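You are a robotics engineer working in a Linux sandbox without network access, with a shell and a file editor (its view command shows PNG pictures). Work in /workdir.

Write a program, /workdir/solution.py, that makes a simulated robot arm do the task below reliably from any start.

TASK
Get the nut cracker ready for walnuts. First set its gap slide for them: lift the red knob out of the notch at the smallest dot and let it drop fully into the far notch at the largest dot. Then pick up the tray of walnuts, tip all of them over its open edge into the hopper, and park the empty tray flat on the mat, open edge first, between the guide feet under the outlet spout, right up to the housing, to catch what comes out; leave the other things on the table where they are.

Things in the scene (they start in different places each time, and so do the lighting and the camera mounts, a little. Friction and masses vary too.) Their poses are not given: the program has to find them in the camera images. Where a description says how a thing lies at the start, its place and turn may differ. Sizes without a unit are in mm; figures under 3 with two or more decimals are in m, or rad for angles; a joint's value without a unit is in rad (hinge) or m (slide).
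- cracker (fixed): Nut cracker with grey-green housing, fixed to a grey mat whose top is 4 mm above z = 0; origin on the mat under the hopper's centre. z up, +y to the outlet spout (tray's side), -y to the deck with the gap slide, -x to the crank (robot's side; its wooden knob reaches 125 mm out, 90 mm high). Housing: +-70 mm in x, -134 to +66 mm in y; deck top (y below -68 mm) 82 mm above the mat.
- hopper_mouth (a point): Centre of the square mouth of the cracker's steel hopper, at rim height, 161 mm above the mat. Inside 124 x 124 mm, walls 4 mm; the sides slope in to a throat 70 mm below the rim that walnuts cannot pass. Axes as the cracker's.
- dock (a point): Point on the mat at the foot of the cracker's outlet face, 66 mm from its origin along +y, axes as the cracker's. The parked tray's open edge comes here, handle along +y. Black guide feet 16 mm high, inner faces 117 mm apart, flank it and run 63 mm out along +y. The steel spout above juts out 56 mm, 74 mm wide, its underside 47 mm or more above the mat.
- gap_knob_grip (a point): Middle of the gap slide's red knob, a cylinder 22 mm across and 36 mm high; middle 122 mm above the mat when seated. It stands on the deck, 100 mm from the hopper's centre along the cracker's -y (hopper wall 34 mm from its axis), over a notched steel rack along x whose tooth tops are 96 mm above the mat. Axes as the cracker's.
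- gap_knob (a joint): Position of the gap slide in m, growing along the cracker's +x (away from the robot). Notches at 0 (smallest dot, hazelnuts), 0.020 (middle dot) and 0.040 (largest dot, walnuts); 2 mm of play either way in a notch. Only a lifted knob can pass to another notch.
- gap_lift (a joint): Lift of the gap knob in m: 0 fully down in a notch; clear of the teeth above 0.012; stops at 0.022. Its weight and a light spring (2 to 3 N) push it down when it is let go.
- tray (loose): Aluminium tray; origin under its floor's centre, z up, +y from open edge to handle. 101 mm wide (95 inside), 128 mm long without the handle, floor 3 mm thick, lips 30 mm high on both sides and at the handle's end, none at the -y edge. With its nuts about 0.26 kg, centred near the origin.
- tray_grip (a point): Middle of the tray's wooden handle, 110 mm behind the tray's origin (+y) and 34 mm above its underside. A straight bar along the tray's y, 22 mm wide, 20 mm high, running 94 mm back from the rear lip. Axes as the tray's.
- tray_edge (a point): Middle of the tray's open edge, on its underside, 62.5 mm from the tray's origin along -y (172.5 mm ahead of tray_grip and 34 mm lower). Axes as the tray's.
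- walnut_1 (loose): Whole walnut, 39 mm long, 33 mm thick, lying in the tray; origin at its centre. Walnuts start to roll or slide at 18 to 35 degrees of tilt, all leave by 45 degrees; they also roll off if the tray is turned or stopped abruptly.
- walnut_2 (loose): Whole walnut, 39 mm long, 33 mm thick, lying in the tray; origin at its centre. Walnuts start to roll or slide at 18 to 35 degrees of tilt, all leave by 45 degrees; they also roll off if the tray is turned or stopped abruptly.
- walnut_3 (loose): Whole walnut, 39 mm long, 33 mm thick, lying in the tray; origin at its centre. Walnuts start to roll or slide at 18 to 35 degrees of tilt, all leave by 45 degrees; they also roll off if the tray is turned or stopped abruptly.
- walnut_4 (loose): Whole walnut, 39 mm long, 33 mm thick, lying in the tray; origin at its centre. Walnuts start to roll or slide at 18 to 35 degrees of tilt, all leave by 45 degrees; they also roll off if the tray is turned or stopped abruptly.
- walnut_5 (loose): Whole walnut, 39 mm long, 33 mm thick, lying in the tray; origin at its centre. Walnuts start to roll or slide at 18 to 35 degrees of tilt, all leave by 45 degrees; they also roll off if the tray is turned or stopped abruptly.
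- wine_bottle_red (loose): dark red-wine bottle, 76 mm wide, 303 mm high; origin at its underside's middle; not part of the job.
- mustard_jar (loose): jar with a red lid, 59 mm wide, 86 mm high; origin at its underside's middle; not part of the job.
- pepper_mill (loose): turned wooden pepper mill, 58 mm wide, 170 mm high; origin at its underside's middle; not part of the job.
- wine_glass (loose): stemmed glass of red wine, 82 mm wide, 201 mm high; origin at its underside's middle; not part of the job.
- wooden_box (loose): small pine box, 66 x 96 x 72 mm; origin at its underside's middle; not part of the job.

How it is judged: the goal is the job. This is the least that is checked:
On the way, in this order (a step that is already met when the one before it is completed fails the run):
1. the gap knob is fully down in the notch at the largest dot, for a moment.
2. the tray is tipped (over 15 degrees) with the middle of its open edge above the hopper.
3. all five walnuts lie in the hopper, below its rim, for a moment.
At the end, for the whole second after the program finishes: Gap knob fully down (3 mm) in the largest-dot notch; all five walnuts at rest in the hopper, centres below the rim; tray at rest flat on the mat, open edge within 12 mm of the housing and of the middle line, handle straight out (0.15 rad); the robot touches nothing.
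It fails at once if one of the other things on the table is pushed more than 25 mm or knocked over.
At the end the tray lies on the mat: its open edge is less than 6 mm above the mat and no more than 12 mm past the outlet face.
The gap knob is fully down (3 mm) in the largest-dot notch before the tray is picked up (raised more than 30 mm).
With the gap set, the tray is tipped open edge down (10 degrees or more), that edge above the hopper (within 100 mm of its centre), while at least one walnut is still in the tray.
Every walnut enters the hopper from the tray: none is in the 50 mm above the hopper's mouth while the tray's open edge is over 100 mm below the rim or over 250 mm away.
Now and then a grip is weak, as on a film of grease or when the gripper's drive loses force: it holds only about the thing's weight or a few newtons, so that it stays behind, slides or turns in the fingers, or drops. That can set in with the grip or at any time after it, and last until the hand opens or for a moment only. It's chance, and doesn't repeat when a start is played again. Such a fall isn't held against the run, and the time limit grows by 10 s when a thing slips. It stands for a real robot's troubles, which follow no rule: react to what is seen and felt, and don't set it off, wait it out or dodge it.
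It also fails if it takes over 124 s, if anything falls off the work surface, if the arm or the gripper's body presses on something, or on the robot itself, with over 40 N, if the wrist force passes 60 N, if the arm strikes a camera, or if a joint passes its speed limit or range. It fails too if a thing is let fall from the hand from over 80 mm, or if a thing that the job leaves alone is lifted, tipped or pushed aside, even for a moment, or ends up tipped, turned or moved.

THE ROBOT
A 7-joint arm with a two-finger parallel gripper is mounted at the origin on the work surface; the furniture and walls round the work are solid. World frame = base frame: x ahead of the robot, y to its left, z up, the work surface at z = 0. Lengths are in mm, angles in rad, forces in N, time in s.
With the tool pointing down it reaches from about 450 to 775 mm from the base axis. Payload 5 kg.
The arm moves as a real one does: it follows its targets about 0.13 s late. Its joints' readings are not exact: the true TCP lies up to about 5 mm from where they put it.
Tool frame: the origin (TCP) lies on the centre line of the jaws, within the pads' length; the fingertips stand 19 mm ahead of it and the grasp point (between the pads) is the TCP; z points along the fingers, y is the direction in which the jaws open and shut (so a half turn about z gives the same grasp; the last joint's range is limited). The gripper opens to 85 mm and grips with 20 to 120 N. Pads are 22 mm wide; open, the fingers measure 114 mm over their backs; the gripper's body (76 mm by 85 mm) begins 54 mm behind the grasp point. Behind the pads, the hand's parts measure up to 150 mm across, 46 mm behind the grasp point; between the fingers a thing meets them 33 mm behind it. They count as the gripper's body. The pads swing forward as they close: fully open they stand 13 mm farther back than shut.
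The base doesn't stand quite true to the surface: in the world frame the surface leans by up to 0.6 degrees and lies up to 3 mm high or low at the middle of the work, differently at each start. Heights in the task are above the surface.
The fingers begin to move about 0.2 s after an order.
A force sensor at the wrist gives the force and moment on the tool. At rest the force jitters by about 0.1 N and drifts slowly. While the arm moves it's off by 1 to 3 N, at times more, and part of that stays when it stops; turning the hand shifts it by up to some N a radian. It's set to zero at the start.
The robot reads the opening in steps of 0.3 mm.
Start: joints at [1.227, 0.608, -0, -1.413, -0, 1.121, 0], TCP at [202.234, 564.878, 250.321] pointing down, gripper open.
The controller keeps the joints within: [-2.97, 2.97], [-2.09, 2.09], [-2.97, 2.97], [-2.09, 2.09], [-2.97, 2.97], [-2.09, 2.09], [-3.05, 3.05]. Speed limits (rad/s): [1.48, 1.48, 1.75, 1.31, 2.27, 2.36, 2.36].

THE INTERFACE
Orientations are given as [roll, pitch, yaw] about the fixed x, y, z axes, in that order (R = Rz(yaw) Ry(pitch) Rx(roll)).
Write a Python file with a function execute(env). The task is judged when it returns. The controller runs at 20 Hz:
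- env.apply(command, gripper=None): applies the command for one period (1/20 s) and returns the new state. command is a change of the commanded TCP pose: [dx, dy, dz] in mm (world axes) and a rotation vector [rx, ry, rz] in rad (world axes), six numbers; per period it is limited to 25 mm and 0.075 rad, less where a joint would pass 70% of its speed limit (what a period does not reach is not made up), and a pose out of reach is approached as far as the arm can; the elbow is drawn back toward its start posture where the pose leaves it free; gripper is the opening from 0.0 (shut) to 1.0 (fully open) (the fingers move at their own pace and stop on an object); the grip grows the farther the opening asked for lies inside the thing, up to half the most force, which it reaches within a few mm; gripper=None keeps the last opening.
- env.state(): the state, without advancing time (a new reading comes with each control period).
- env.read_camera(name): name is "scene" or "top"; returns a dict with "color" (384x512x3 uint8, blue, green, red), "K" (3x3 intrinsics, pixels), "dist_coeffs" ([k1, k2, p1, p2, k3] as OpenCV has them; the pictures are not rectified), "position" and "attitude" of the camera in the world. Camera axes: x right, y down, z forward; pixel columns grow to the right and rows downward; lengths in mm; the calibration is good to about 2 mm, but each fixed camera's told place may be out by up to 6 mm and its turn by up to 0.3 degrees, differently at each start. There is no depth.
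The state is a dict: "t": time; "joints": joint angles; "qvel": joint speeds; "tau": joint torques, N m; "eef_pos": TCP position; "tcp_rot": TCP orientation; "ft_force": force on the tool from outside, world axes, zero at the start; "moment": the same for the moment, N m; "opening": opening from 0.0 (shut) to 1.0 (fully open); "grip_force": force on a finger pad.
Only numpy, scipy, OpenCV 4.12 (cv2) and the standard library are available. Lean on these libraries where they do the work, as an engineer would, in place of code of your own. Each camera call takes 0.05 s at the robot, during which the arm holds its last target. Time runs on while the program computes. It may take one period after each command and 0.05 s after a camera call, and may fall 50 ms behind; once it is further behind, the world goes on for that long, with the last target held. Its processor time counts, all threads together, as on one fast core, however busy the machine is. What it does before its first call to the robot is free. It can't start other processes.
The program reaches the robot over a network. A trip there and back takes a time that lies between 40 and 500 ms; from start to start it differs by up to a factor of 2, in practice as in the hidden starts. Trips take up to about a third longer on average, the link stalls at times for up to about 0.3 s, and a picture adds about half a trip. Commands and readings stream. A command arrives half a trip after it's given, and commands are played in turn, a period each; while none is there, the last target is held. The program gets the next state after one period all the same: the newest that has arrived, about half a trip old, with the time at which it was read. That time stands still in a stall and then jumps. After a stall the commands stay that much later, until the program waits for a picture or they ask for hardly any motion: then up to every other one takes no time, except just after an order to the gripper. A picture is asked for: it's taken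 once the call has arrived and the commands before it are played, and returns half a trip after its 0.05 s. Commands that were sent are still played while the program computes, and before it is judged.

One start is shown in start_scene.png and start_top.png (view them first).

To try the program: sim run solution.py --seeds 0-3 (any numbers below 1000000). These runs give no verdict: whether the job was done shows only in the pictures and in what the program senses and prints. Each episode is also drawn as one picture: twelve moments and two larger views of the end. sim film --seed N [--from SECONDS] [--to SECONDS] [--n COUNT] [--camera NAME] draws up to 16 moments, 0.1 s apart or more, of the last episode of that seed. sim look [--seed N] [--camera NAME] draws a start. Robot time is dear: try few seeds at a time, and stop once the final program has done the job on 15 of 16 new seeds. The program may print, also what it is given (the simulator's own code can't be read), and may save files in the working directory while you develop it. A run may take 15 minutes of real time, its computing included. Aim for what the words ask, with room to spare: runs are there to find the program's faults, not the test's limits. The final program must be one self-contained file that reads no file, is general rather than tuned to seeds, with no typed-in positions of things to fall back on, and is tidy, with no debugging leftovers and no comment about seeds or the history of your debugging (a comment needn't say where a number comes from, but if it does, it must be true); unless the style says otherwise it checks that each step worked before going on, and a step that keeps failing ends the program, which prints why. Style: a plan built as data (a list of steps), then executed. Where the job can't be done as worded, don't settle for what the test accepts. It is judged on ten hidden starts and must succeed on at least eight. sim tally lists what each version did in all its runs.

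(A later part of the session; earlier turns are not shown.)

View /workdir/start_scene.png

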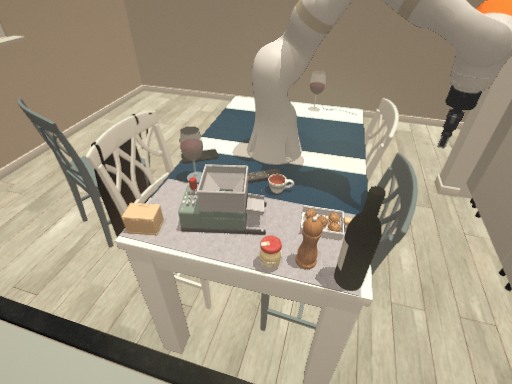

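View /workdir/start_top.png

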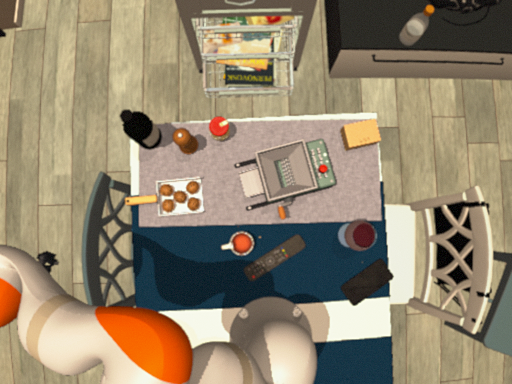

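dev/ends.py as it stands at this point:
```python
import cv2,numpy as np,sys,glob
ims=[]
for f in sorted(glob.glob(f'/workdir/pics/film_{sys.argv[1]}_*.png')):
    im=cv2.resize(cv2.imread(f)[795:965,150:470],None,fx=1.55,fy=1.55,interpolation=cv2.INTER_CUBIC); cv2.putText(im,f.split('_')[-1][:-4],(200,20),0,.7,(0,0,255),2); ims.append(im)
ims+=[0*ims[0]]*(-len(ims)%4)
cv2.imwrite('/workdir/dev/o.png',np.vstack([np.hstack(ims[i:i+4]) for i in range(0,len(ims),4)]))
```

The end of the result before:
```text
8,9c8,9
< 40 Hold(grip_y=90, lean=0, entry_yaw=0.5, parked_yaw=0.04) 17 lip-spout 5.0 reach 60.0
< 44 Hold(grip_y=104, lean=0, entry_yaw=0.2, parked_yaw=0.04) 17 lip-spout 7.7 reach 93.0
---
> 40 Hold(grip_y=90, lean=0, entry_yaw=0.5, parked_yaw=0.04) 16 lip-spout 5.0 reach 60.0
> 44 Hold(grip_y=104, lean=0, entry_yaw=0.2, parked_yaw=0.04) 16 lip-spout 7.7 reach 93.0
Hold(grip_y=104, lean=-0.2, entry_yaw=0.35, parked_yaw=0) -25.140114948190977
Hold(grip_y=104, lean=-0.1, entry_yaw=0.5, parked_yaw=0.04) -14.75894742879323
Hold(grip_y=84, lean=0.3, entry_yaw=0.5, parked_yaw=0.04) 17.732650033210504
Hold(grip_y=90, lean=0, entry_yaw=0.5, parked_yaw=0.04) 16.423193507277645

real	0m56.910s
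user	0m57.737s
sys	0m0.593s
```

```bash
cd /workdir && sim run solution.py --seeds 200 2>&1 | tail -30
```

```text
seed 200: ran (47.96 s, 1.88 s of it while the program computed)
  peaks (forces smoothed over 0.04 s; joint_speed as a share of its limit): {'wrist_N': 21.43, 'joint_speed': 0.34}
  printed:
      0.0 s  feel for the hopper
     13.0 s  feel for the knob
     22.6 s  lift the knob
     26.2 s  slide the knob
     31.8 s  drop the knob
     37.3 s  grip the tray
     37.3 s  failed: something that must be left alone stands in the tray's way
     42.1 s  grip the tray
     42.1 s  failed: something that must be left alone stands in the tray's way
     43.8 s  grip the tray
     43.8 s  failed: something that must be left alone stands in the tray's way
    Stopped: 'grip the tray' failed 3 times: something that must be left alone stands in the tray's way.
seed 200 drawn, picture: /workdir/pics/film_118_200.png
1 run
```

```bash
cd /workdir && sim run solution.py --seeds 300-315 > dev/final2.txt 2>&1; grep -E "^seed .*: |peaks|failed|Stopped|Done|looking|drawn" dev/final2.txt; sim tally | tail -20
```

```text
seed 300: ran (68.35 s, 1.52 s of it while the program computed)
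  peaks (forces smoothed over 0.04 s; joint_speed as a share of its limit): {'wrist_N': 22.12, 'joint_speed': 0.52}
    Done: the gap is set, the walnuts are in the hopper and the tray is parked.
seed 301: ran (70.3 s, 1.03 s of it while the program computed)
  peaks (forces smoothed over 0.04 s; joint_speed as a share of its limit): {'wrist_N': 23.94, 'joint_speed': 0.49}
    Done: the gap is set, the walnuts are in the hopper and the tray is parked.
seed 302: ran (62.03 s, 1.28 s of it while the program computed)
  peaks (forces smoothed over 0.04 s; joint_speed as a share of its limit): {'wrist_N': 19.4, 'joint_speed': 0.52}
    Done: the gap is set, the walnuts are in the hopper and the tray is parked.
seed 303: ran (74.37 s, 1.56 s of it while the program computed)
  peaks (forces smoothed over 0.04 s; joint_speed as a share of its limit): {'wrist_N': 21.46, 'joint_speed': 0.52}
    Done: the gap is set, the walnuts are in the hopper and the tray is parked.
seed 304: ran (71.2 s, 1.24 s of it while the program computed)
  peaks (forces smoothed over 0.04 s; joint_speed as a share of its limit): {'wrist_N': 23.21, 'joint_speed': 0.53}
    Done: the gap is set, the walnuts are in the hopper and the tray is parked.
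seed 305: ran (68.38 s, 0.96 s of it while the program computed)
  peaks (forces smoothed over 0.04 s; joint_speed as a share of its limit): {'wrist_N': 20.92, 'joint_speed': 0.52}
    Done: the gap is set, the walnuts are in the hopper and the tray is parked.
seed 306: ran (68.76 s, 1.48 s of it while the program computed)
  peaks (forces smoothed over 0.04 s; joint_speed as a share of its limit): {'wrist_N': 23.07, 'joint_speed': 0.49}
    Done: the gap is set, the walnuts are in the hopper and the tray is parked.
seed 307: ran (67.53 s, 1.73 s of it while the program computed)
  peaks (forces smoothed over 0.04 s; joint_speed as a share of its limit): {'wrist_N': 20.31, 'joint_speed': 0.51}
    Done: the gap is set, the walnuts are in the hopper and the tray is parked.
seed 308: ran (65.83 s, 1.18 s of it while the program computed)
  peaks (forces smoothed over 0.04 s; joint_speed as a share of its limit): {'wrist_N': 23.37, 'joint_speed': 0.49}
    Done: the gap is set, the walnuts are in the hopper and the tray is parked.
seed 309: ran (61.48 s, 0.97 s of it while the program computed)
  peaks (forces smoothed over 0.04 s; joint_speed as a share of its limit): {'wrist_N': 21.04, 'joint_speed': 0.5}
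    Done: the gap is set, the walnuts are in the hopper and the tray is parked.
seed 310: ran (66.13 s, 0.89 s of it while the program computed)
  peaks (forces smoothed over 0.04 s; joint_speed as a share of its limit): {'wrist_N': 24.42, 'joint_speed': 0.5}
    Done: the gap is set, the walnuts are in the hopper and the tray is parked.
seed 311: ran (70.65 s, 0.89 s of it while the program computed)
  peaks (forces smoothed over 0.04 s; joint_speed as a share of its limit): {'wrist_N': 23.33, 'joint_speed': 0.58}
    Done: the gap is set, the walnuts are in the hopper and the tray is parked.
seed 312: ran (82.53 s, 0.95 s of it while the program computed)
  peaks (forces smoothed over 0.04 s; joint_speed as a share of its limit): {'wrist_N': 24.2, 'joint_speed': 0.52}
    Done: the gap is set, the walnuts are in the hopper and the tray is parked.
seed 313: ran (58.67 s, 0.88 s of it while the program computed)
  peaks (forces smoothed over 0.04 s; joint_speed as a share of its limit): {'wrist_N': 20.1, 'joint_speed': 0.47}
    Done: the gap is set, the walnuts are in the hopper and the tray is parked.
seed 314: ran (60.88 s, 1.18 s of it while the program computed)
  peaks (forces smoothed over 0.04 s; joint_speed as a share of its limit): {'wrist_N': 43.27, 'joint_speed': 0.45}
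     50.5 s  failed: the tray has come down on something
    Stopped: the arm does not follow.
seed 315: ran (79.66 s, 1.1 s of it while the program computed)
  peaks (forces smoothed over 0.04 s; joint_speed as a share of its limit): {'wrist_N': 21.77, 'joint_speed': 0.49}
    Done: the gap is set, the walnuts are in the hopper and the tray is parked.
seed 300 drawn, picture: /workdir/pics/film_134_300.png
seed 301 drawn, picture: /workdir/pics/film_134_301.png
seed 302 drawn, picture: /workdir/pics/film_134_302.png
seed 303 drawn, picture: /workdir/pics/film_134_303.png
seed 304 drawn, picture: /workdir/pics/film_134_304.png
seed 305 drawn, picture: /workdir/pics/film_134_305.png
seed 306 drawn, picture: /workdir/pics/film_134_306.png
seed 307 drawn, picture: /workdir/pics/film_134_307.png
seed 308 drawn, picture: /workdir/pics/film_134_308.png
seed 309 drawn, picture: /workdir/pics/film_134_309.png
seed 310 drawn, picture: /workdir/pics/film_134_310.png
seed 311 drawn, picture: /workdir/pics/film_134_311.png
seed 312 drawn, picture: /workdir/pics/film_134_312.png
seed 313 drawn, picture: /workdir/pics/film_134_313.png
seed 314 drawn, picture: /workdir/pics/film_134_314.png
seed 315 drawn, picture: /workdir/pics/film_134_315.png
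version 1, dev/grab.py: 1 runs, on seeds 0; peak wrist force 0 N, highest fall 0 mm, largest shift of a thing to be left alone 0 mm
version 2, dev/grab.py: 11 runs, on seeds 1-11; peak wrist force 0 N, highest fall 0 mm, largest shift of a thing to be left alone 0 mm
version 3, dev/exp1.py: 1 runs, on seeds 0; peak wrist force 30 N, highest fall 0 mm, largest shift of a thing to be left alone 0 mm
version 4, dev/grab2.py: 50 runs, on seeds 12-59,102,200; peak wrist force 0 N, highest fall 0 mm, largest shift of a thing to be left alone 0 mm
version 5, dev/harness.py: 11 runs, on seeds 0-10; peak wrist force 27 N, highest fall 70 mm, largest shift of a thing to be left alone 0 mm
version 6, dev/fault.py: 10 runs, on seeds 12,16,27,38-40,44,56-57; peak wrist force 60 N, highest fall 689 mm, largest shift of a thing to be left alone 0 mm
version 7, solution.py: 16 runs, on seeds 100-115; peak wrist force 41 N, highest fall 75 mm, largest shift of a thing to be left alone 0 mm
version 8, solution.py: 1 runs, on seeds 102; peak wrist force 20 N, highest fall 43 mm, largest shift of a thing to be left alone 0 mm
version 9, solution.py: 16 runs, on seeds 200-215; peak wrist force 60 N, highest fall 53 mm, largest shift of a thing to be left alone 138 mm
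version 10, solution.py as it stands: 17 runs, on seeds 200,300-315; peak wrist force 43 N, highest fall 54 mm, largest shift of a thing to be left alone 0 mm
```

```bash
cd /workdir/dev && python3 ends.py 134; grep -A18 "seed 314: ran" final2.txt
```

View /workdir/dev/o.png

View /workdir/pics/film_134_314.png

```text
seed 314: ran (60.88 s, 1.18 s of it while the program computed)
  peaks (forces smoothed over 0.04 s; joint_speed as a share of its limit): {'wrist_N': 43.27, 'joint_speed': 0.45}
  printed:
      0.0 s  feel for the hopper
     10.3 s  feel for the knob
     17.3 s  lift the knob
     20.3 s  slide the knob
     24.9 s  drop the knob
     29.6 s  grip the tray
     34.2 s  lift the tray
     35.3 s  carry the tray to the hopper
     37.5 s  pour
     44.7 s  bring the tray down
     47.0 s  park the tray
     50.5 s  failed: the tray has come down on something
    Stopped: the arm does not follow.
seed 315: ran (79.66 s, 1.1 s of it while the program computed)
  peaks (forces smoothed over 0.04 s; joint_speed as a share of its limit): {'wrist_N': 21.77, 'joint_speed': 0.49}
  printed:
```

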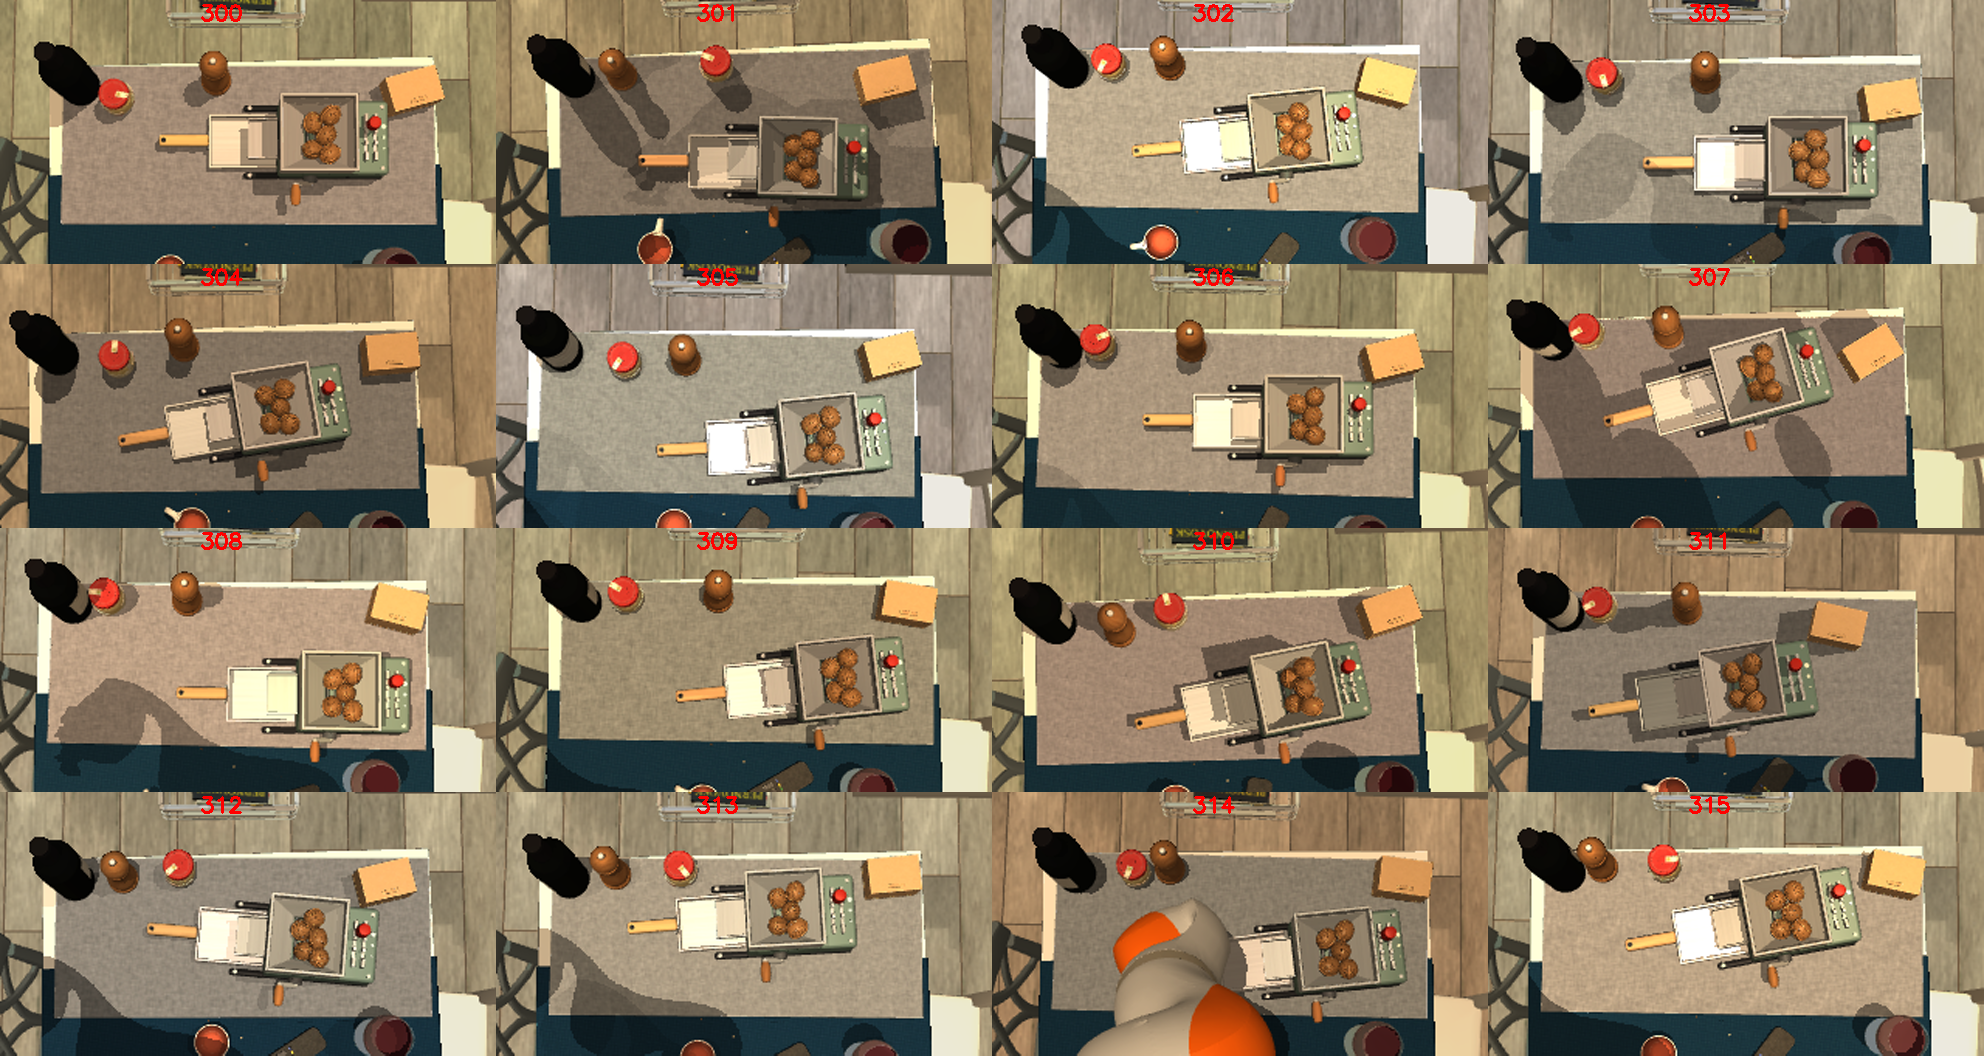

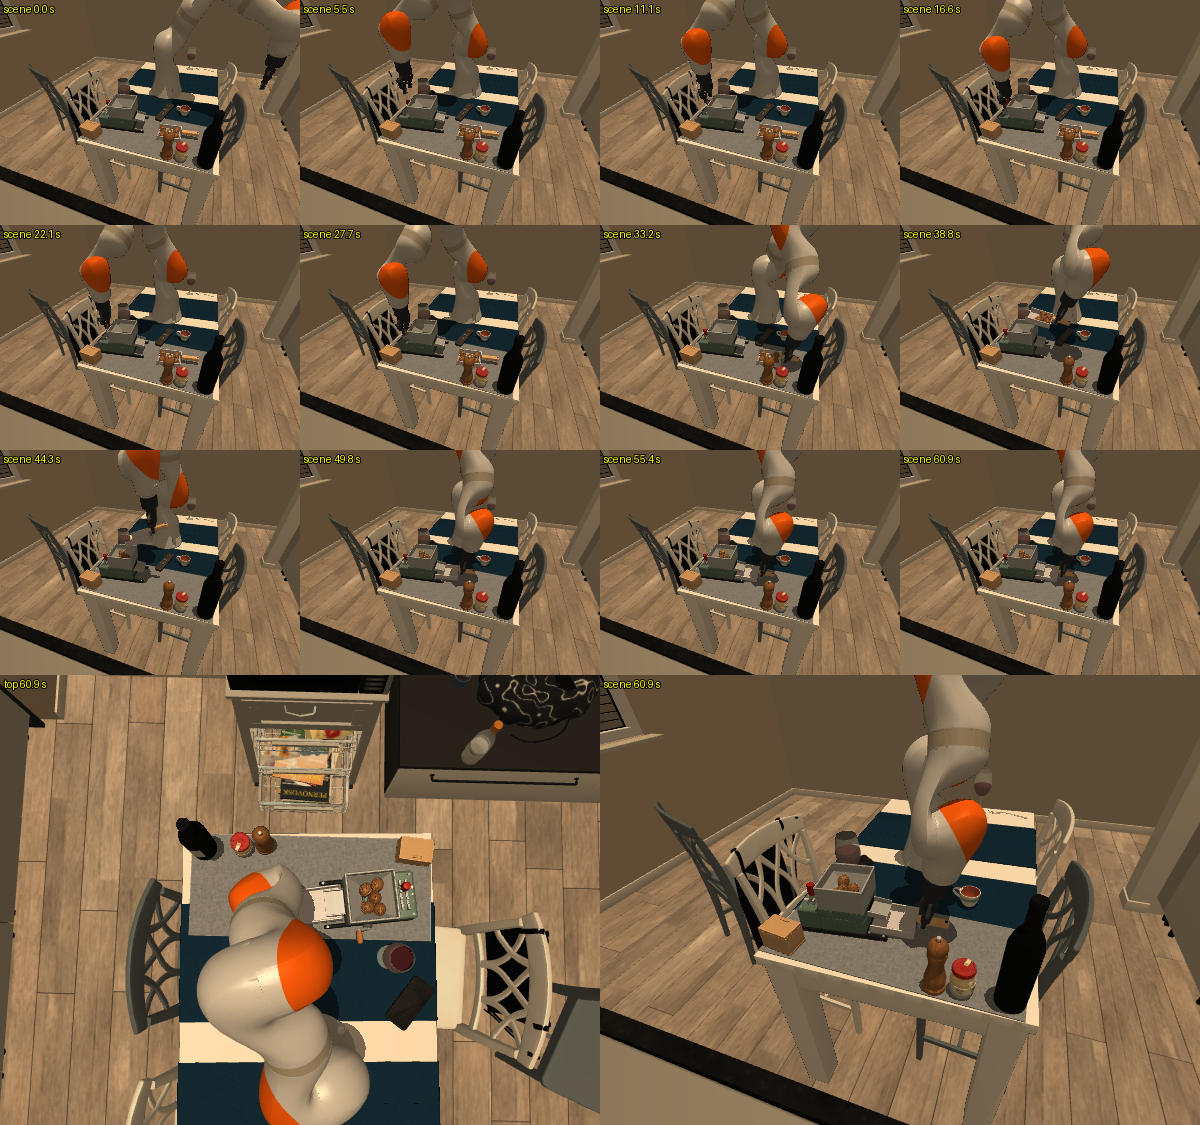

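```bash
cd /workdir && sim film --seed 314 --from 43 --to 52 --n 16 --camera scene; sim film --seed 314 --from 46 --to 52 --n 4 --camera top
```

```text
picture: /workdir/pics/part_5_314.png
picture: /workdir/pics/part_6_314.png
```

View /workdir/pics/part_5_314.png

View /workdir/pics/part_6_314.png

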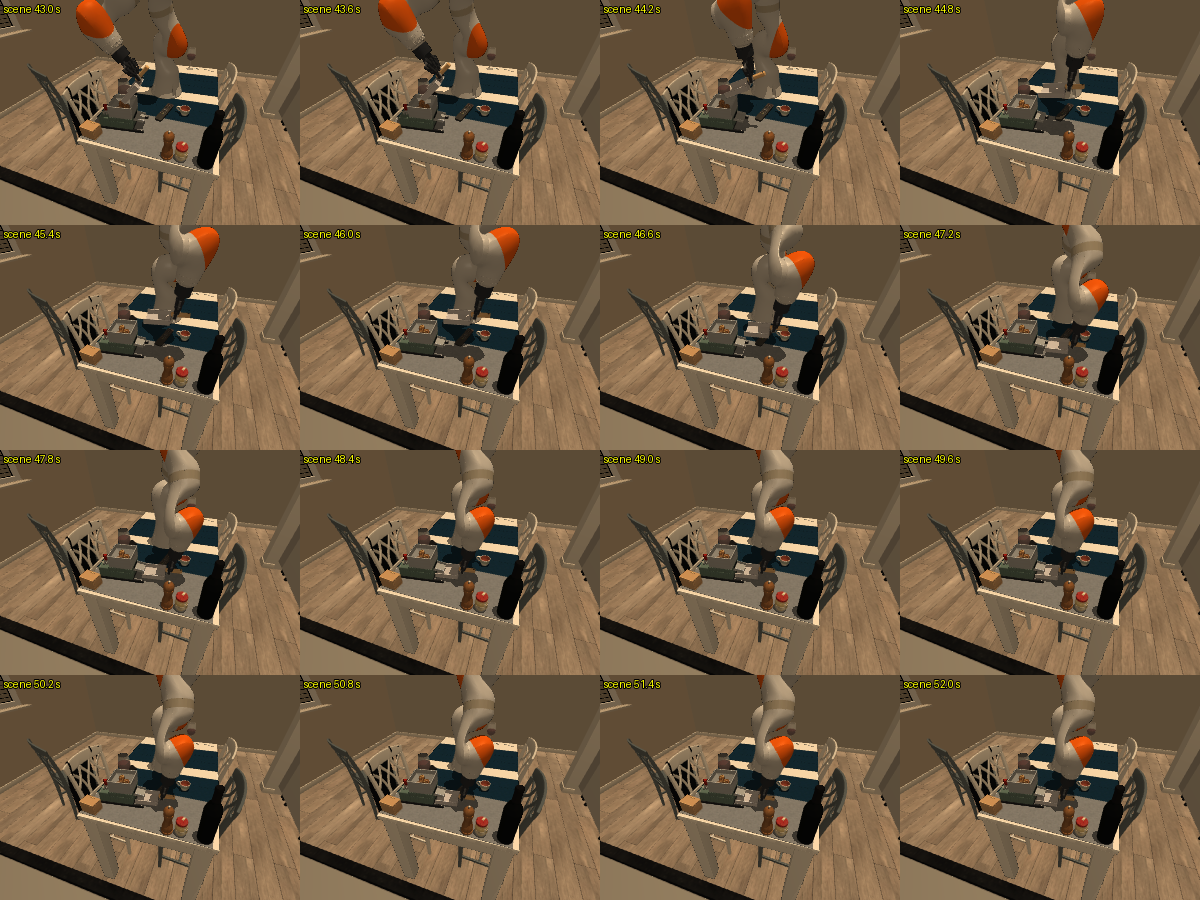

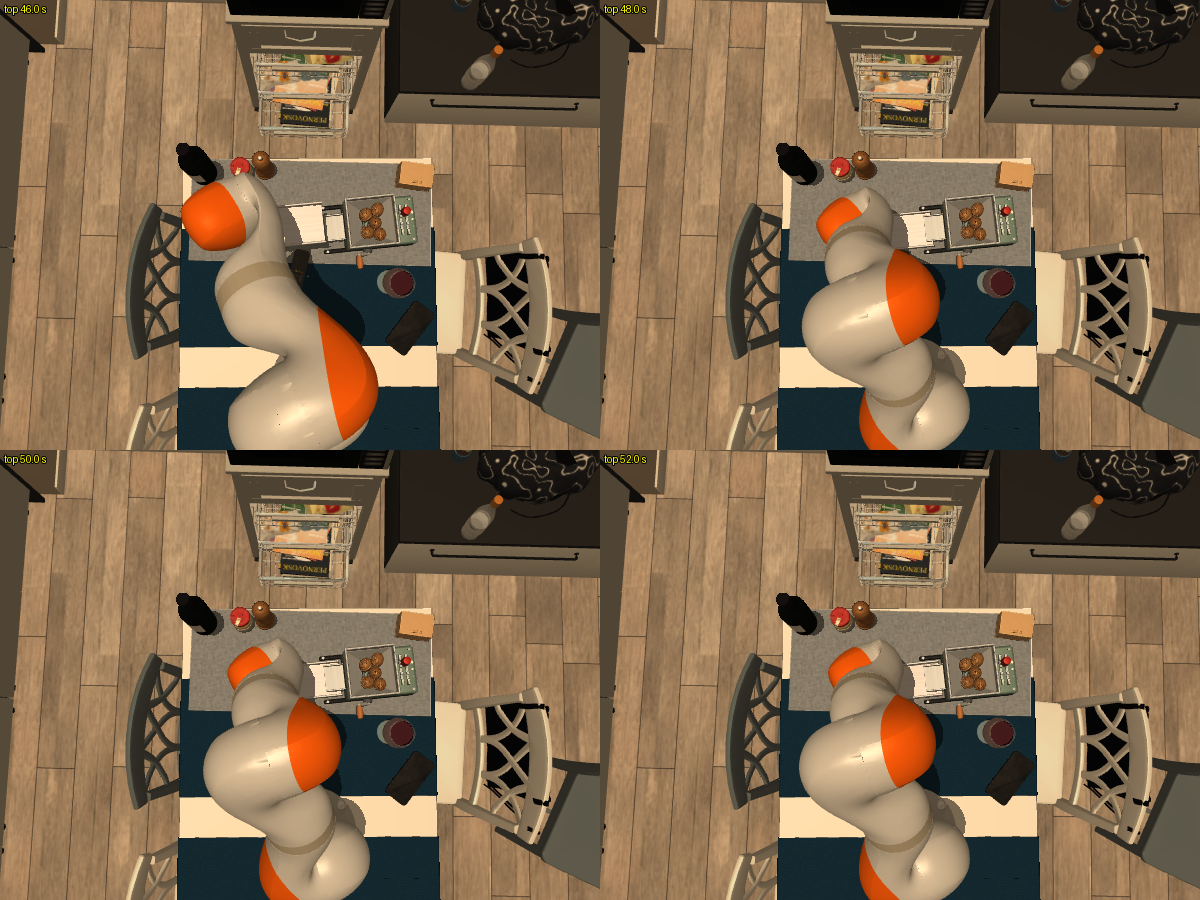

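```bash
cd /workdir && sim look --seed 314 --camera top; sim film --seed 314 --from 52 --to 52.1 --n 1 --camera scene;  sim film --seed 314 --from 52 --to 52.1 --n 1 --camera top; ls -t pics | head -4; python3 -c "
import cv2,glob,os
for f in sorted(glob.glob('pics/*'),key=os.path.getmtime)[-3:]: print(f,cv2.imread(f).shape)"
```

```text
picture: /workdir/pics/look_2.png
picture: /workdir/pics/part_7_314.png
picture: /workdir/pics/part_8_314.png
part_8_314.png
part_7_314.png
look_2.png
part_6_314.png
pics/look_2.png (384, 512, 3)
pics/part_7_314.png (450, 1200, 3)
pics/part_8_314.png (450, 1200, 3)
```

```bash
cd /workdir && python3 -c "
import cv2,numpy as np
a=cv2.resize(cv2.imread('pics/look_2.png')[130:290,140:400],None,fx=4,fy=4,interpolation=cv2.INTER_CUBIC)
f=cv2.imread('pics/film_134_314.png')
b=cv2.resize(f[860:964,820:990],(1040,640),interpolation=cv2.INTER_CUBIC)
b=np.uint8(255*(b/255.)**0.6)
cv2.imwrite('dev/o.png',np.vstack([a,b]))"
```

View /workdir/dev/o.png

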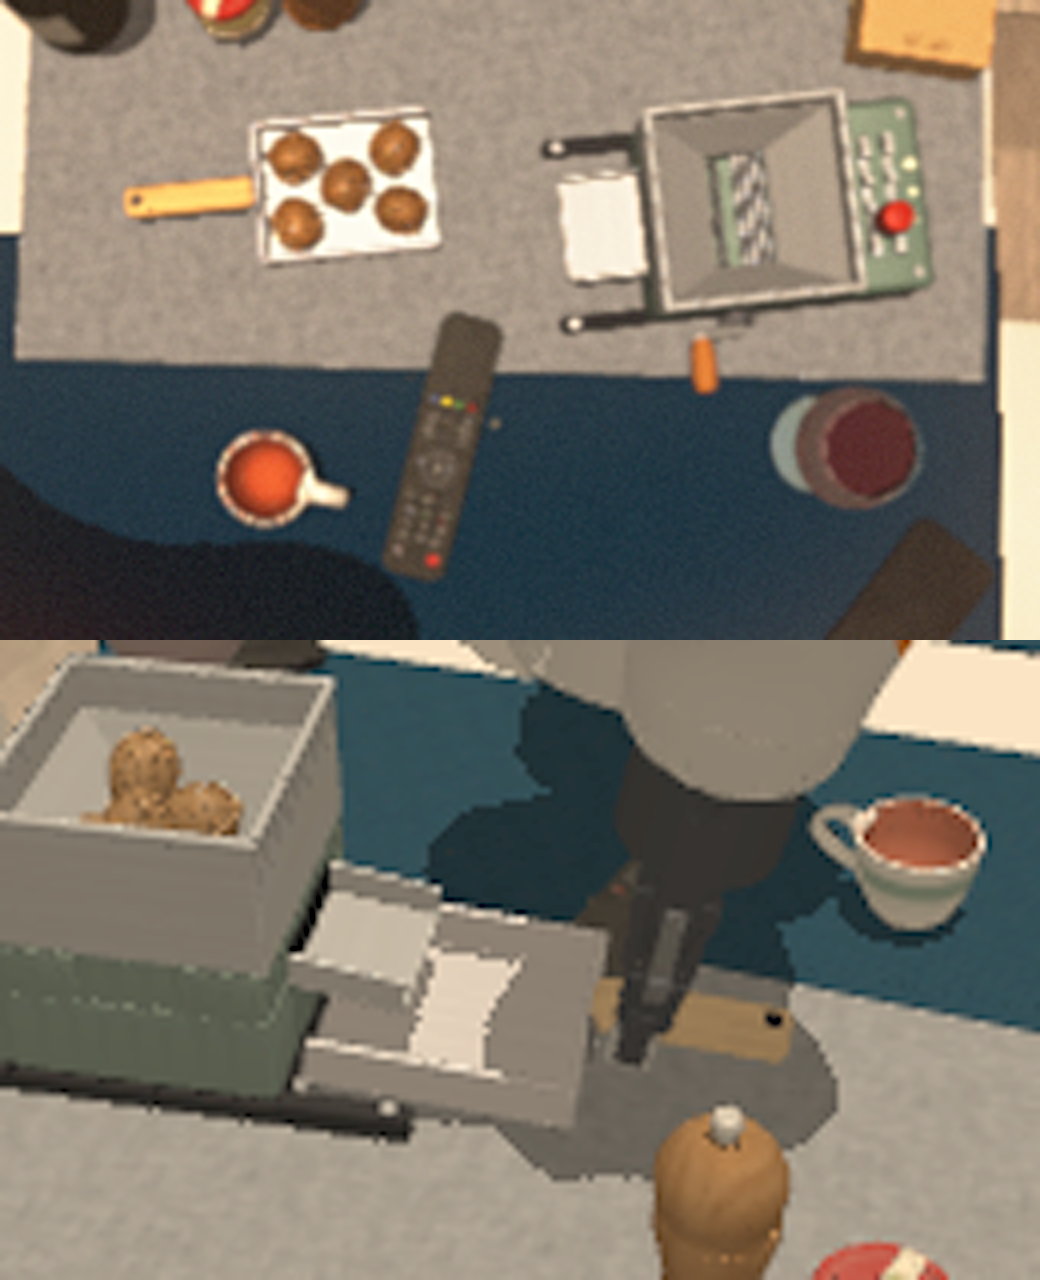

